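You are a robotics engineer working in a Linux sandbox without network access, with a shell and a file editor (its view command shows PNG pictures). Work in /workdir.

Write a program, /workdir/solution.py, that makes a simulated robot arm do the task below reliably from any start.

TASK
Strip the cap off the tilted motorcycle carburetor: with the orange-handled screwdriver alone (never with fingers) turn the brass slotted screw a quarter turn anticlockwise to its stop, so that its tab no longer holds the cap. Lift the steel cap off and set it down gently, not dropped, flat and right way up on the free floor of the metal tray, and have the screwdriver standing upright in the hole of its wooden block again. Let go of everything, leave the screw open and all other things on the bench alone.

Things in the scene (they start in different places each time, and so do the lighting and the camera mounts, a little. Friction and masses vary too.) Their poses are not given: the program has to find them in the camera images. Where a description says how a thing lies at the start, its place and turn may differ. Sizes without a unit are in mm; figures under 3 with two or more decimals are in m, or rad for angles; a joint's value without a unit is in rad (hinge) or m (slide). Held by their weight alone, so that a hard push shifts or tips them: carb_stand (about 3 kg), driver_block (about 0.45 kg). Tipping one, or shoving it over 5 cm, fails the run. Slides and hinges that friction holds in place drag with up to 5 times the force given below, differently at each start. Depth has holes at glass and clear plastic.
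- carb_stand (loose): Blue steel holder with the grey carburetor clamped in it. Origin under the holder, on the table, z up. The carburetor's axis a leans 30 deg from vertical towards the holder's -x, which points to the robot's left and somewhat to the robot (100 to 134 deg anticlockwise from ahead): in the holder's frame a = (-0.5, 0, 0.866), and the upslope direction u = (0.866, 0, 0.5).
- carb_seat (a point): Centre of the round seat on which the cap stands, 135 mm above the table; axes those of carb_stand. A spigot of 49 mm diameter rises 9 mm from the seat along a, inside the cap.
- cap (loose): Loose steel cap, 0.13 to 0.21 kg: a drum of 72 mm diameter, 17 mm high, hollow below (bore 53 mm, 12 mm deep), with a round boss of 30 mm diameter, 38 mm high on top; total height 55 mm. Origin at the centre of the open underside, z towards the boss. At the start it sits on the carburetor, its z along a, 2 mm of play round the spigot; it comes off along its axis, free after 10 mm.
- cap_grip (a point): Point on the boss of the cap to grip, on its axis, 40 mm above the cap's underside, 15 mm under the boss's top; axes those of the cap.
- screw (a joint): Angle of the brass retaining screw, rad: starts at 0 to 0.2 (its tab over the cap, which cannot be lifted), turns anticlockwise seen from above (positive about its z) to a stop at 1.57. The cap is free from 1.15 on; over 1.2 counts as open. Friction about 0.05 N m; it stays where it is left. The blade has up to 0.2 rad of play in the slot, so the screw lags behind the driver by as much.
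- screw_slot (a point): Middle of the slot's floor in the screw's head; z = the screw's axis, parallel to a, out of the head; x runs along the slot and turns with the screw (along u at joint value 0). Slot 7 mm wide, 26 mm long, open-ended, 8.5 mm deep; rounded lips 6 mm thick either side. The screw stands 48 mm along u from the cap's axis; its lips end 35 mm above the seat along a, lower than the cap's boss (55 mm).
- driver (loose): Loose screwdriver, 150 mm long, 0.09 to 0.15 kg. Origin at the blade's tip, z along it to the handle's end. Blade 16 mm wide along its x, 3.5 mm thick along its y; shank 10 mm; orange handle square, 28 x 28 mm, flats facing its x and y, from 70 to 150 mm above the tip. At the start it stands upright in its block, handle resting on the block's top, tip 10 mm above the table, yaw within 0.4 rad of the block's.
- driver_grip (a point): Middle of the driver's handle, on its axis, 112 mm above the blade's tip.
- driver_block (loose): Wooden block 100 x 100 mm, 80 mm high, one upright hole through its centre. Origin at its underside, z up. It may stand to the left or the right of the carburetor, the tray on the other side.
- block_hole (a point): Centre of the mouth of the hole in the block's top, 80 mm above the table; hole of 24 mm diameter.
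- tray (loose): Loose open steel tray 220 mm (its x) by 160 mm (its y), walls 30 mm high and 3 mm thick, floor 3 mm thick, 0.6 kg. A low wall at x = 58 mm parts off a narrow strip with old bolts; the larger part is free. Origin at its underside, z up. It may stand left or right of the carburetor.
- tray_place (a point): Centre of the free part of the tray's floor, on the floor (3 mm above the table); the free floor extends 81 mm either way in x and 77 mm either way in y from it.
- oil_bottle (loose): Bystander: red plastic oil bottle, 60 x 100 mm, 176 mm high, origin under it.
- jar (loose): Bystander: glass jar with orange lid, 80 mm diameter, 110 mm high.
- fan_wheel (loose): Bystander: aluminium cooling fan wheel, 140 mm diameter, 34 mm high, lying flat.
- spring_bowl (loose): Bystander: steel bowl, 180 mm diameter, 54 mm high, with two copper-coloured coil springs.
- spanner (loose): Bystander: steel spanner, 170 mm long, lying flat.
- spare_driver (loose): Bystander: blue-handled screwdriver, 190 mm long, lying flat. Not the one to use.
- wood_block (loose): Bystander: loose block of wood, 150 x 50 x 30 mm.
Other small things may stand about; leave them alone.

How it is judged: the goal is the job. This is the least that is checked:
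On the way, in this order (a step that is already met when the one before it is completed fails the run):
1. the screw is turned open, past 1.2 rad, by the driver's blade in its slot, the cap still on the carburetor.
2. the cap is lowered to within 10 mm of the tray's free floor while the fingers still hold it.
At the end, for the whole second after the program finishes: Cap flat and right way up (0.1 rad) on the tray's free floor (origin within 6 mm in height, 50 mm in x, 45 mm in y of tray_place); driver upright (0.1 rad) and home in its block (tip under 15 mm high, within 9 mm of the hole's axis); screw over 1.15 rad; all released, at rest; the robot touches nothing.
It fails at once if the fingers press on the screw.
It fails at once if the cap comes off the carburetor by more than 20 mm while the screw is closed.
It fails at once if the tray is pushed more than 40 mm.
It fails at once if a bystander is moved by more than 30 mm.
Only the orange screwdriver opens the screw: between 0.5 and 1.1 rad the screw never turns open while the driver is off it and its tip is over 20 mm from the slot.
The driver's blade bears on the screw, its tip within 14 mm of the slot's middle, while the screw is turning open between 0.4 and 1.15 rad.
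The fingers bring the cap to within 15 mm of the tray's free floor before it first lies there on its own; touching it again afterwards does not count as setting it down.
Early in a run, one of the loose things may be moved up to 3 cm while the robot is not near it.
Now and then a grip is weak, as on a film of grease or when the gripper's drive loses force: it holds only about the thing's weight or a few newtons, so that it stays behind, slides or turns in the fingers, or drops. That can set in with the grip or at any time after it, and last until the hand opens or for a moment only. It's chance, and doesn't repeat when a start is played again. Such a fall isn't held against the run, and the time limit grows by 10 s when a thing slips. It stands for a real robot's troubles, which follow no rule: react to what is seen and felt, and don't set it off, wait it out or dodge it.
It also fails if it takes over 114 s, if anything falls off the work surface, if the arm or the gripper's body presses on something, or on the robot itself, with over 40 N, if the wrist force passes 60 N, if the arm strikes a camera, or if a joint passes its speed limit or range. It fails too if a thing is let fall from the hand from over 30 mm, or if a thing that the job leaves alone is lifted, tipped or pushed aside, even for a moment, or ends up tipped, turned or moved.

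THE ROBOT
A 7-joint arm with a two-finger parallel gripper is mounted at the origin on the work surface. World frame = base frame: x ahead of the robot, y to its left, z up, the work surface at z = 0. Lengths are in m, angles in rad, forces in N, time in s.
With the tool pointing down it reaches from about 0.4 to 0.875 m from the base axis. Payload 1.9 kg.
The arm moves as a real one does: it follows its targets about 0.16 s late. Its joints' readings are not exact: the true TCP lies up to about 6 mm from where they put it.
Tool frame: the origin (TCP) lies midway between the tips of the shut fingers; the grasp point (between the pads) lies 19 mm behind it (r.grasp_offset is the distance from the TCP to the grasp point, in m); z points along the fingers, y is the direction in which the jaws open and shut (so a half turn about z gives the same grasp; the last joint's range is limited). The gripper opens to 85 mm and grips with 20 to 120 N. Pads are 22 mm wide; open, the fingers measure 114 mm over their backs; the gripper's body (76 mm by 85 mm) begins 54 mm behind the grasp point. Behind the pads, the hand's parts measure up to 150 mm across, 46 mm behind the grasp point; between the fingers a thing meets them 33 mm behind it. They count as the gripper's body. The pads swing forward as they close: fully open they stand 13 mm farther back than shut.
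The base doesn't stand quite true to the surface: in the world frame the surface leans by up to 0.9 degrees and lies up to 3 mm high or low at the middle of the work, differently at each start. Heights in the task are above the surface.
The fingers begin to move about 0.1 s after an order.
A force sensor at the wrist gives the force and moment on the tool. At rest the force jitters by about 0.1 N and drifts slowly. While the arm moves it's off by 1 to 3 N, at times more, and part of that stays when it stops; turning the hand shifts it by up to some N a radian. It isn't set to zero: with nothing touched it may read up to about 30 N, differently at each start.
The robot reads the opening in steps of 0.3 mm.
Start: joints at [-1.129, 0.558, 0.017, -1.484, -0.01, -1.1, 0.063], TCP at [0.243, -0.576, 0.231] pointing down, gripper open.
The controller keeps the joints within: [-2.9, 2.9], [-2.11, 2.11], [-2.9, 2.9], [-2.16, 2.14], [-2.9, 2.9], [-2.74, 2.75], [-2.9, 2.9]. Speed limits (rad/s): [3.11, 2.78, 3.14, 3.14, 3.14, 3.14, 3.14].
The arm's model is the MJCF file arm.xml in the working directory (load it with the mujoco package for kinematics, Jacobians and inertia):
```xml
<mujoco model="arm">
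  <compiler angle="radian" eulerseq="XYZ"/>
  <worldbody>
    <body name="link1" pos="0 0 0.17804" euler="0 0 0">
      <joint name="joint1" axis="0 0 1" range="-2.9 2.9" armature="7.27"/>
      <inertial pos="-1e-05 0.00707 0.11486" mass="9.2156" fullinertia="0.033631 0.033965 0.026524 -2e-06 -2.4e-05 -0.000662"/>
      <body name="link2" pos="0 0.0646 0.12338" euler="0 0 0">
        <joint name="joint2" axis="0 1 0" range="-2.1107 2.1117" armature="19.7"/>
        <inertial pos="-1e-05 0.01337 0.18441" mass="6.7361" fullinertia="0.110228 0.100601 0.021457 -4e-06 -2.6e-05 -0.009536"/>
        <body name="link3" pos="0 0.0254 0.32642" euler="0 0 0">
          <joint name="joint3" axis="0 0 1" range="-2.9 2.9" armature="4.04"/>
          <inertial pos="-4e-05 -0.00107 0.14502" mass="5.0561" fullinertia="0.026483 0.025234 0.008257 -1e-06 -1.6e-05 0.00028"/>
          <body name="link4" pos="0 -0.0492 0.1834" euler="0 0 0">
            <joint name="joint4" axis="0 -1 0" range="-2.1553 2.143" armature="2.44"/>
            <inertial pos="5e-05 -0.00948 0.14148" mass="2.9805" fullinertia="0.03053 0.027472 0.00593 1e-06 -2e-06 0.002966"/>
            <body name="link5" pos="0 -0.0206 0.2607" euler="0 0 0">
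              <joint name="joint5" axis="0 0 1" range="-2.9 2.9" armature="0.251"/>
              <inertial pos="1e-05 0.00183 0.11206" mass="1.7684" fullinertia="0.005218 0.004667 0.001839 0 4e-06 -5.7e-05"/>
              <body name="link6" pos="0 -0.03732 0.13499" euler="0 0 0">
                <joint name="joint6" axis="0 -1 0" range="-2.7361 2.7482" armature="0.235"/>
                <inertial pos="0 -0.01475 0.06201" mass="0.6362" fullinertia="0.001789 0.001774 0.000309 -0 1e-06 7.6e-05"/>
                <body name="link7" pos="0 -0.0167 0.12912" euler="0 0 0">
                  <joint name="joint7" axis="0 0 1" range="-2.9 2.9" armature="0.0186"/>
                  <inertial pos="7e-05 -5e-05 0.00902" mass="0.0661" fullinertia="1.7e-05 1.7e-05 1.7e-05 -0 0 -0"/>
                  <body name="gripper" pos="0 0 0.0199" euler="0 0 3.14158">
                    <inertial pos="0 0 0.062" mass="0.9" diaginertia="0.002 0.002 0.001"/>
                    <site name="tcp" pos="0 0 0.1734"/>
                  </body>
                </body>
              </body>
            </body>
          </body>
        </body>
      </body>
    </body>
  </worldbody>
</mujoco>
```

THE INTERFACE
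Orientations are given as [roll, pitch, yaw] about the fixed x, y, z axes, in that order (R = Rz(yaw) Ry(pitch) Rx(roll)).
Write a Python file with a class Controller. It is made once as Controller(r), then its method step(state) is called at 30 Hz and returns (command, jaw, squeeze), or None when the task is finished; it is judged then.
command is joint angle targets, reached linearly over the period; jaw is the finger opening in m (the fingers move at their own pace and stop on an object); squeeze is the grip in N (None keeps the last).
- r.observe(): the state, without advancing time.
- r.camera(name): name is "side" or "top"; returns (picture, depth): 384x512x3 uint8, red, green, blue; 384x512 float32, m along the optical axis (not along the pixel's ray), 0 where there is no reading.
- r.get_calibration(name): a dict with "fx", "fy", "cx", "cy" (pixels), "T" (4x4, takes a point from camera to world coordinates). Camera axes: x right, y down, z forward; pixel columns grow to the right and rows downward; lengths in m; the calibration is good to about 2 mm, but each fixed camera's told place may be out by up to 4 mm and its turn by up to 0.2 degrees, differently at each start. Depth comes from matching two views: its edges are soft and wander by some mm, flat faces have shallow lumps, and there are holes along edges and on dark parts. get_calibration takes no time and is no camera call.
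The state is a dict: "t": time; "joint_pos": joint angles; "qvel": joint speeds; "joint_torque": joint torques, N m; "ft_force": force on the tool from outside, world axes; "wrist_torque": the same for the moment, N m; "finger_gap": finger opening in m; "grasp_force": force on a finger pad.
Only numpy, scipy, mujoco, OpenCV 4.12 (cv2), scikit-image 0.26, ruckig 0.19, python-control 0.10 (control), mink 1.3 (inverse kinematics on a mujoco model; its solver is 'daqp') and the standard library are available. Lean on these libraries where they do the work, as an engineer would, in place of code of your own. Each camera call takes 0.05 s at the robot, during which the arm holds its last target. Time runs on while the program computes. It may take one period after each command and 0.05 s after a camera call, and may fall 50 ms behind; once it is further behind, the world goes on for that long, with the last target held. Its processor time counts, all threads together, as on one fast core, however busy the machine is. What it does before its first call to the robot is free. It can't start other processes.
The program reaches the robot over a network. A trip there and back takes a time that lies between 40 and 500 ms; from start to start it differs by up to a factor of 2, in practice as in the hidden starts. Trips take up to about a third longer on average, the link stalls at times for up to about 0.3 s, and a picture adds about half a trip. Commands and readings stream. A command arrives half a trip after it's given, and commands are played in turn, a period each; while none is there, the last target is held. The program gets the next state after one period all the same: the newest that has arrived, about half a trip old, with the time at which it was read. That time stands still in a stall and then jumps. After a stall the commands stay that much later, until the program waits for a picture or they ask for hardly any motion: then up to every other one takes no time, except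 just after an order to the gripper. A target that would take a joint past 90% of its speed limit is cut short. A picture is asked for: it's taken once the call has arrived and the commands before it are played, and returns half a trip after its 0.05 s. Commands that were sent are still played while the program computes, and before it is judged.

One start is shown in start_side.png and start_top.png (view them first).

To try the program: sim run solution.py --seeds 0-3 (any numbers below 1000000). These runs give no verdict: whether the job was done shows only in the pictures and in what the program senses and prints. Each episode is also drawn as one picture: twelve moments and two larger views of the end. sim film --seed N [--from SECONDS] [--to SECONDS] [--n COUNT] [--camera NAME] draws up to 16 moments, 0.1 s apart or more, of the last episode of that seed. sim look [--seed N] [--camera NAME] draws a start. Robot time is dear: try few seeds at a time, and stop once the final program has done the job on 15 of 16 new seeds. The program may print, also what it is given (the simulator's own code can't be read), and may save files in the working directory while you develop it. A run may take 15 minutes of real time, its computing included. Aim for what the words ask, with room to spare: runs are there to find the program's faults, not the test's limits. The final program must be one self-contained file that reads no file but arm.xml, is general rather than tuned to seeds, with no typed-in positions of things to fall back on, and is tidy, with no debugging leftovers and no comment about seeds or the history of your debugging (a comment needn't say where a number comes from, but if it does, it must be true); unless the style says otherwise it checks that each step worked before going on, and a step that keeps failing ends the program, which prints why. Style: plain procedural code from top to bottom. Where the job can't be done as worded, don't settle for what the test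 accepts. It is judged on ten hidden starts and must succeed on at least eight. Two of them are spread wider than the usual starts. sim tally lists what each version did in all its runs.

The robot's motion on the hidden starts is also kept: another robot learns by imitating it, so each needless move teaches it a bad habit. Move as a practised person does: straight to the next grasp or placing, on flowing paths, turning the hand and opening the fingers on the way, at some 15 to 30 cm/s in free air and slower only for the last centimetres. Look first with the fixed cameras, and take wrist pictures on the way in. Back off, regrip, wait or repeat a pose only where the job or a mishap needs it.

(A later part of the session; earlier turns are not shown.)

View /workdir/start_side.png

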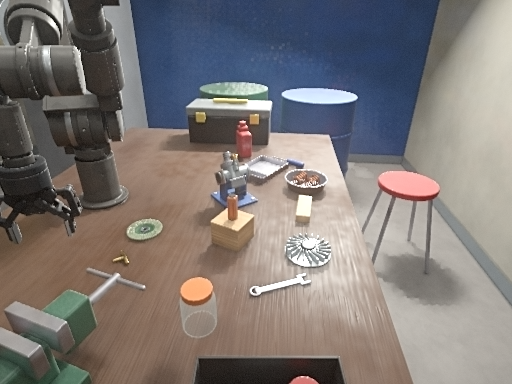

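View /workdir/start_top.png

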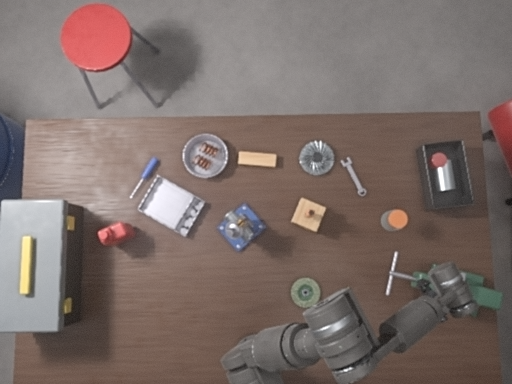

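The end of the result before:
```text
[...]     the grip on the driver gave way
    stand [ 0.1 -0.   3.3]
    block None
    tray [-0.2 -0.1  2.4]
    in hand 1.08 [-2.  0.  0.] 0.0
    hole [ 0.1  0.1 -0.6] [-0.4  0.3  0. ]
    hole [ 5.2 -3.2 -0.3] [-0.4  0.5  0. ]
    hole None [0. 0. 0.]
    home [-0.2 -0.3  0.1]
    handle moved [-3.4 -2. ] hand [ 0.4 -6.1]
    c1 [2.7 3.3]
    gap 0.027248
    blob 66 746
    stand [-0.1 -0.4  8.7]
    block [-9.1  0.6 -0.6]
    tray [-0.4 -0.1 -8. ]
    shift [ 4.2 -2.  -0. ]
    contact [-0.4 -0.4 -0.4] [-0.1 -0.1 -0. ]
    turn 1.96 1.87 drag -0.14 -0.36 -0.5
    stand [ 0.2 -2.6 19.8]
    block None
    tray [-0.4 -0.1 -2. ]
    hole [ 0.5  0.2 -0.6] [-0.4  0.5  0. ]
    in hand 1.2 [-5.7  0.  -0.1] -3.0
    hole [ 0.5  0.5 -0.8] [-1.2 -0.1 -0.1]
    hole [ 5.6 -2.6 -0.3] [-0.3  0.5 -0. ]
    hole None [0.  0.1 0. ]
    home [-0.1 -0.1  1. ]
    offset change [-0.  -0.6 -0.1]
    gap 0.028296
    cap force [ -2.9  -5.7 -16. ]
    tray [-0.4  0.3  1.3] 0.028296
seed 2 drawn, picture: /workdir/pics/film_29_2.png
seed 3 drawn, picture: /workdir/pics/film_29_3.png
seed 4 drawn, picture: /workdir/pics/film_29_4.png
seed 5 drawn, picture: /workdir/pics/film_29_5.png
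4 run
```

```bash
cd /workdir; cat > pk.py <<'E'
import sys,numpy as np,itertools
from rd import read
for n in sys.argv[1:]:
    S=read(n)['steps']; print(n)
    for w,g in itertools.groupby(enumerate(S),key=lambda x:x[1]['where']):
        g=[x for _,x in g]; F=np.array([x['ft_force'] for x in g]); d=np.linalg.norm(F-S[0]['ft_force'],axis=1)
        print(f"   {g[0]['t']:6.1f} {g[-1]['t']-g[0]['t']:4.1f} F{d.max():5.1f} qv{np.abs([x['qvel'] for x in g]).max():5.2f} {w}")
E
python pk.py 40619; python plot2.py 40619 lower_blade/press,turn_screw pics/p1.png; python plot2.py 46842 lower_blade/press,turn_screw pics/p2.png;  python plot.py 86924 4 13 pics/p3.png; python plot2.py 62448 pick_cap/grip,place_cap/press pics/p4.png
```

View /workdir/pics/p1.png

View /workdir/pics/p2.png

View /workdir/pics/p3.png

View /workdir/pics/p4.png

```text
40619
      0.0  3.0 F  1.6 qv 0.49 open_screw/pick_driver/move
      3.0  0.1 F  1.4 qv 0.44 open_screw/pick_driver/wait
      3.2  2.5 F  1.6 qv 0.32 open_screw/pick_driver
      5.7  0.1 F  1.2 qv 0.06 open_screw/pick_driver/wait
      5.8  0.5 F  1.3 qv 0.06 open_screw/pick_driver/grip
      6.4  3.2 F 13.7 qv 1.29 open_screw/carry_to_screw/move
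      9.6  0.7 F  1.6 qv 0.47 open_screw/carry_to_screw/settle
     10.4  1.5 F  1.3 qv 0.13 open_screw/insert_blade/lower_blade/move
     11.9  2.3 F  1.5 qv 0.12 open_screw/insert_blade/lower_blade/press
     14.2  5.9 F 23.0 qv 0.58 open_screw/turn_screw
     20.1  0.9 F  7.3 qv 0.45 open_screw/turn_screw/move
     21.0  3.0 F  6.3 qv 0.81 open_screw/return_driver/enter_hole/move
     24.1  0.5 F  1.8 qv 0.37 open_screw/return_driver/enter_hole/settle
     24.6  1.4 F  1.5 qv 0.11 open_screw/return_driver/enter_hole/move
     26.1  1.8 F  1.7 qv 0.11 open_screw/return_driver/enter_hole/press
     27.9  1.0 F  1.6 qv 0.22 open_screw/return_driver/move
     29.0  1.2 F  1.8 qv 0.22 open_screw/return_driver/press
     30.2  0.4 F 32.8 qv 0.01 open_screw/return_driver/release
     30.9  4.0 F  3.9 qv 0.66 move_cap/pick_cap/move
     35.0  0.3 F  2.9 qv 0.20 move_cap/pick_cap/settle
     35.3  0.6 F 20.7 qv 0.05 move_cap/pick_cap/grip
     36.0  1.4 F 17.1 qv 0.08 move_cap/pick_cap
     37.4  2.2 F  4.0 qv 1.06 move_cap/place_cap/move
     39.7  0.7 F  3.5 qv 0.60 move_cap/place_cap/settle
     40.4  2.4 F  3.0 qv 0.05 move_cap/place_cap/press
     42.9  0.5 F 58.3 qv 0.05 move_cap/place_cap/release
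     43.5  0.9 F  2.7 qv 0.32 move_cap/place_cap/move
     44.4  0.0 F  2.9 qv 0.37
```

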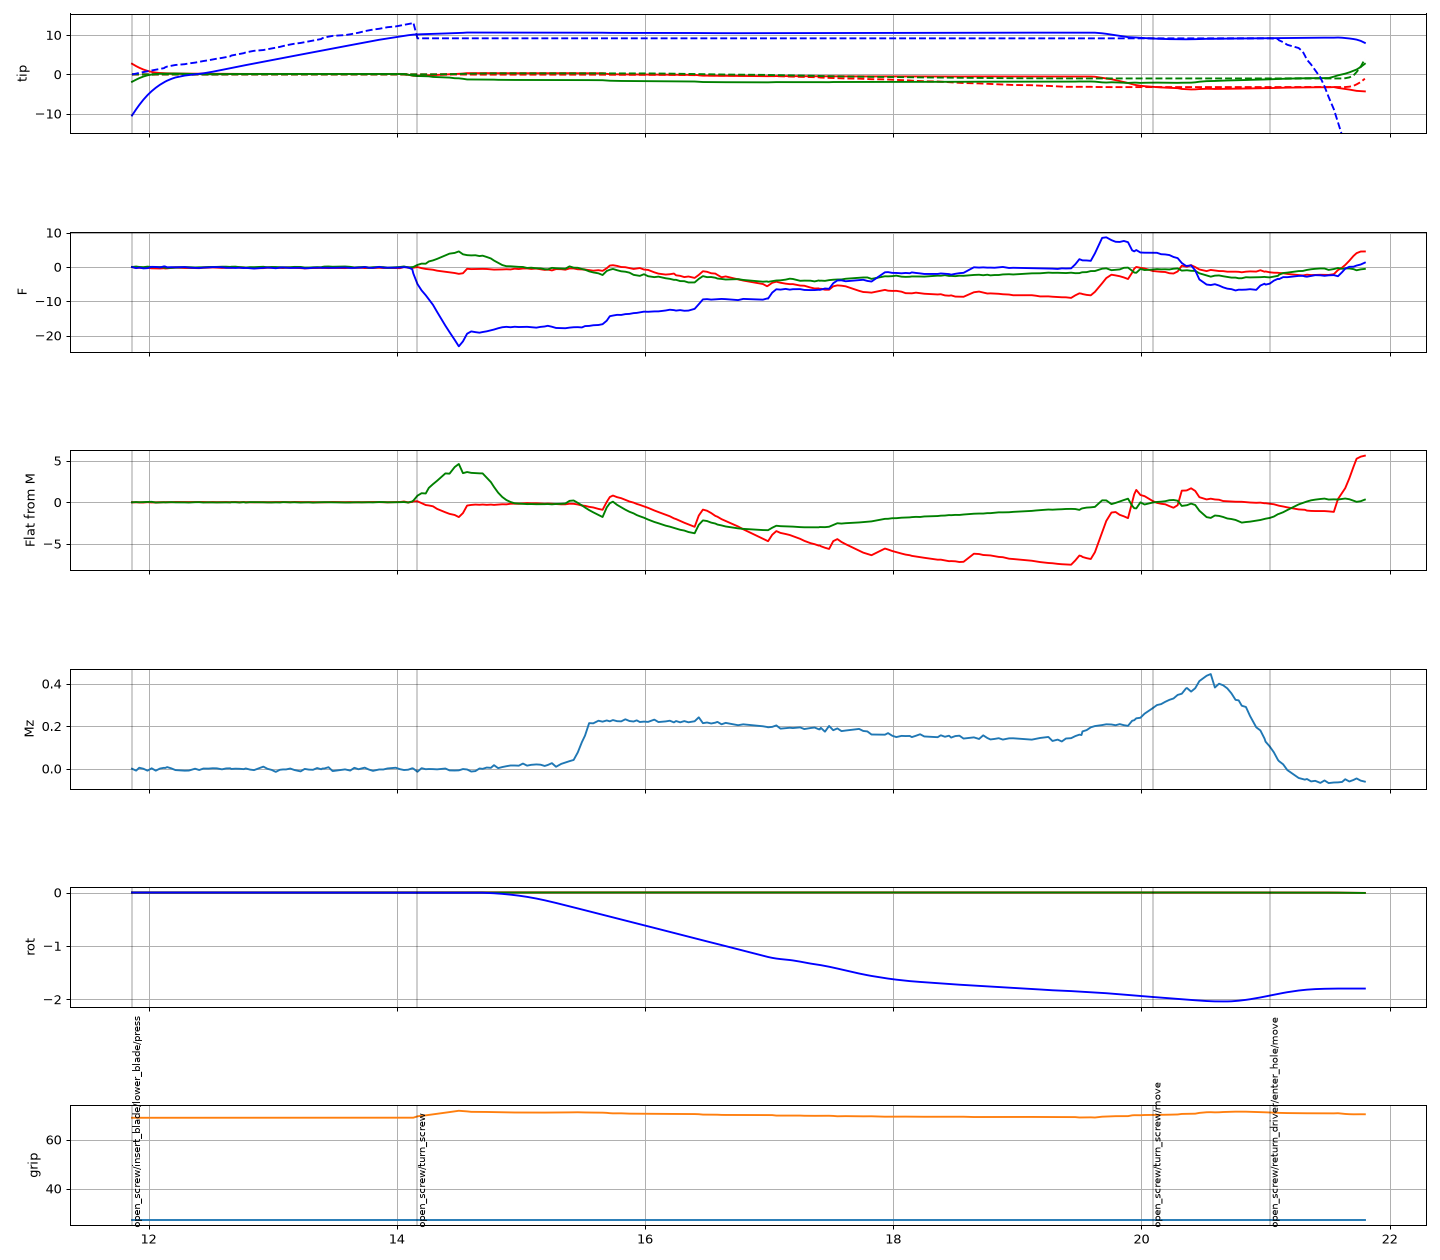

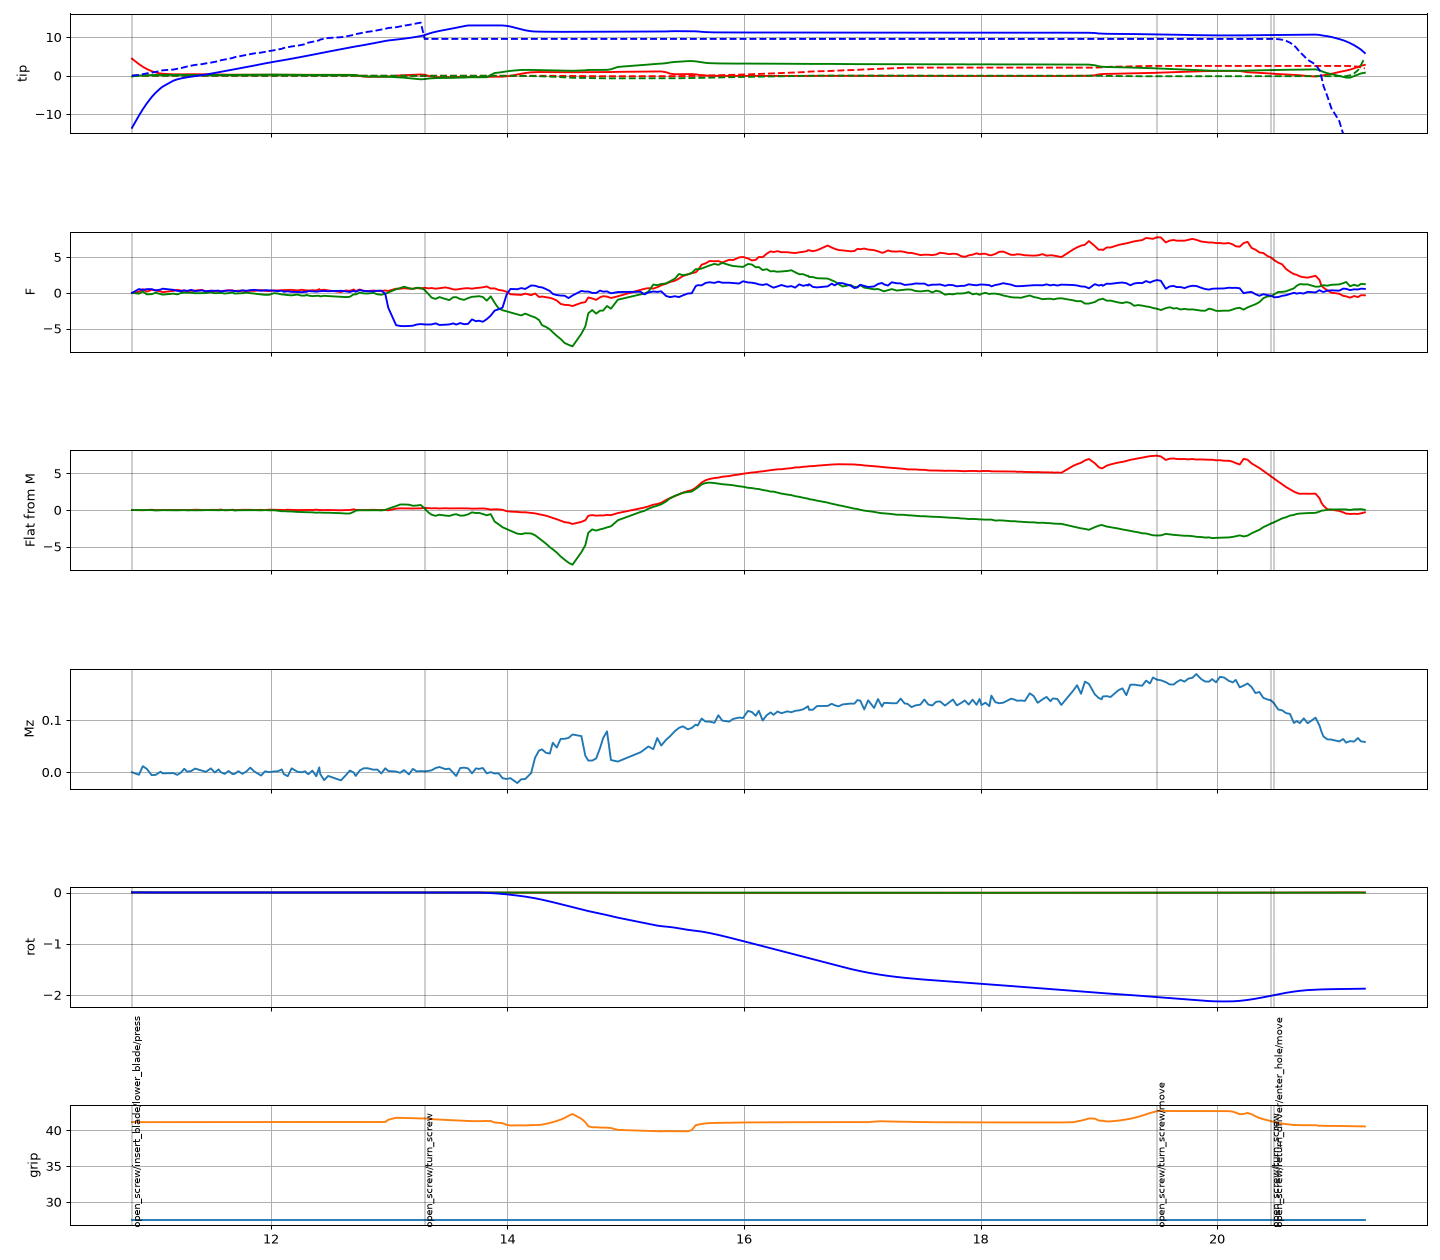

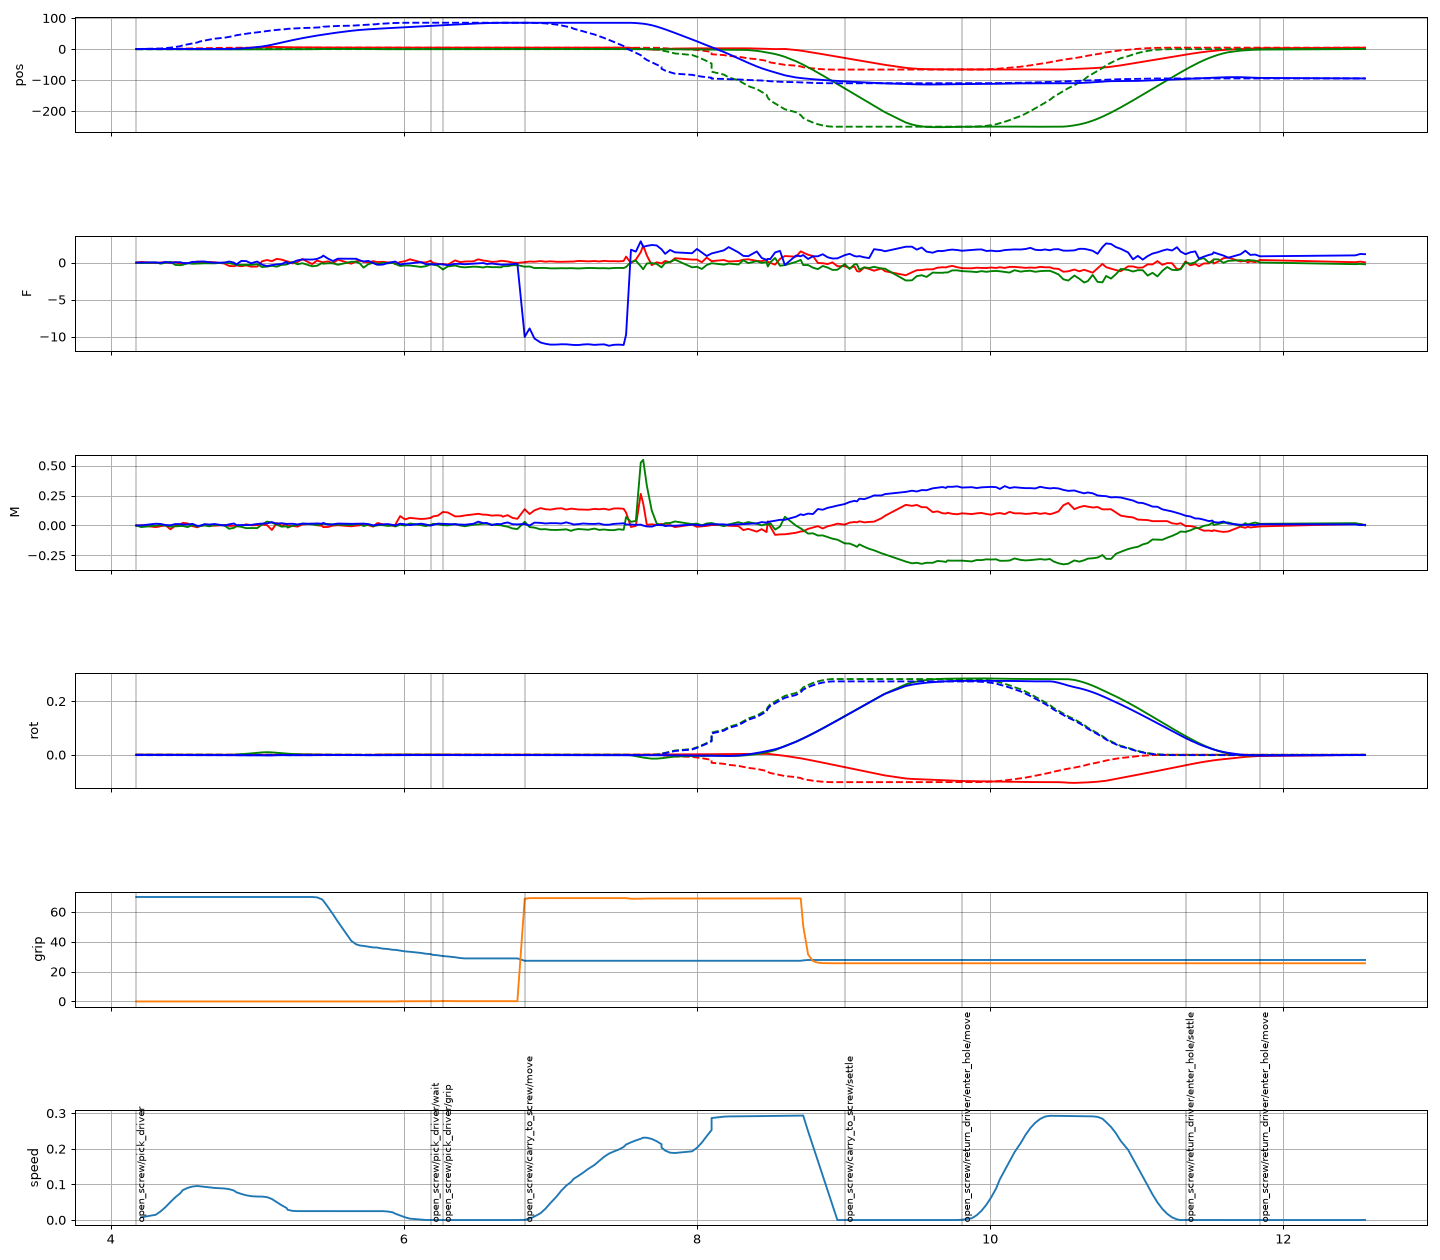

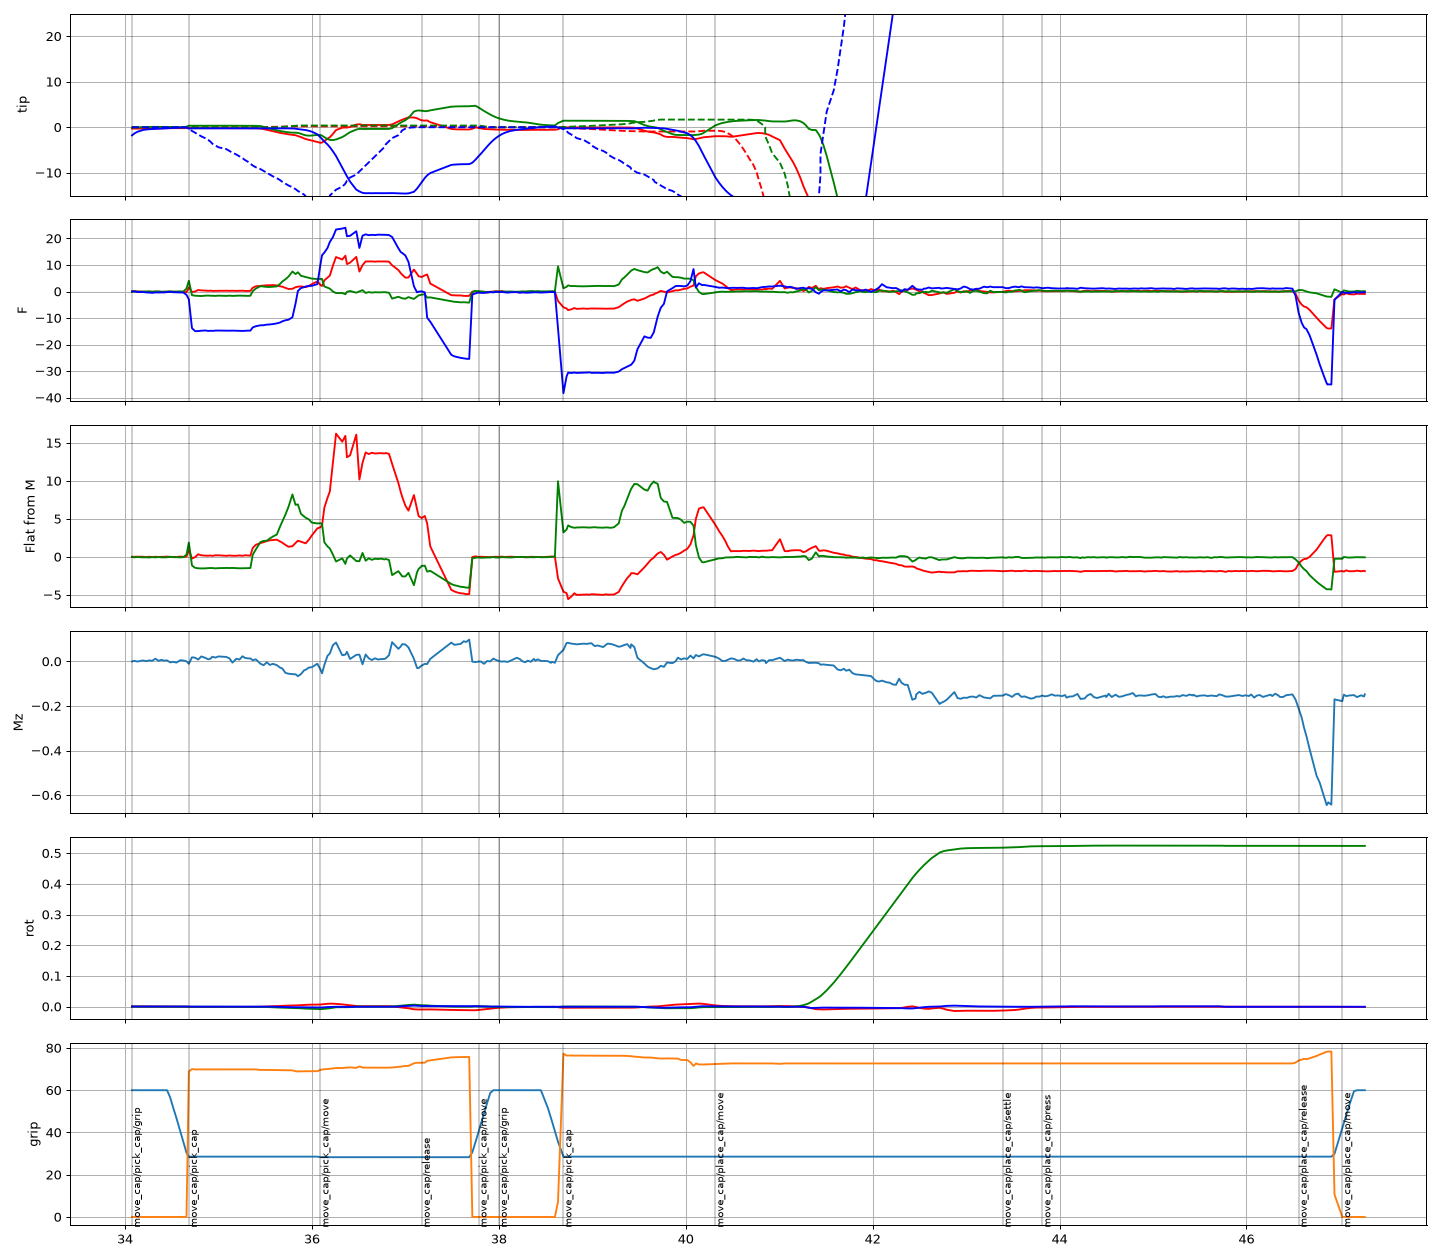

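```bash
cd /workdir; cat > pj.py <<'E'
import sys,numpy as np,matplotlib; matplotlib.use('Agg'); import matplotlib.pyplot as plt
from rd import read
cases=[('86924',5.5,8.6),('40619',5.5,8.2),('62448',38.2,41.3),('40619',35,38.5),('46842',9.5,13)]
f,ax=plt.subplots(8,len(cases),figsize=(20,17))
for n,(name,a,b) in enumerate(cases):
    S=[s for s in read(name)['steps'] if a<s['t']<b]; t=np.array([s['t'] for s in S]); q=np.array([s['joint_pos'] for s in S]); c=np.array([s['cq'] for s in S]); T=np.array([s['joint_torque'] for s in S])
    for k,j in enumerate((0,1,3,5)):
        m=c[len(c)//3,j] if n<2 else c[0,j] if n<4 else c[-1,j]
        ax[2*k,n].plot(t,(q[:,j]-m)*1e3,t+.3,(c[:,j]-m)*1e3,'--'); ax[2*k,n].set_ylim(-30,30); ax[2*k,n].grid(); ax[2*k,n].set_ylabel(f'q{j+1}'); ax[2*k,n].set_xlim(a,b)
        ax[2*k+1,n].plot(t,T[:,j]-T[0,j],'r'); ax[2*k+1,n].grid();ax[2*k+1,n].set_xlim(a,b)
plt.tight_layout(); plt.savefig('pics/p1.png',dpi=90)
E
python pj.py; python plot2.py 62448 lower_blade/press,turn_screw pics/p2.png; python t5.py 62448 40619 46842
```

View /workdir/pics/p1.png

View /workdir/pics/p2.png

View /workdir/pics/z0.png

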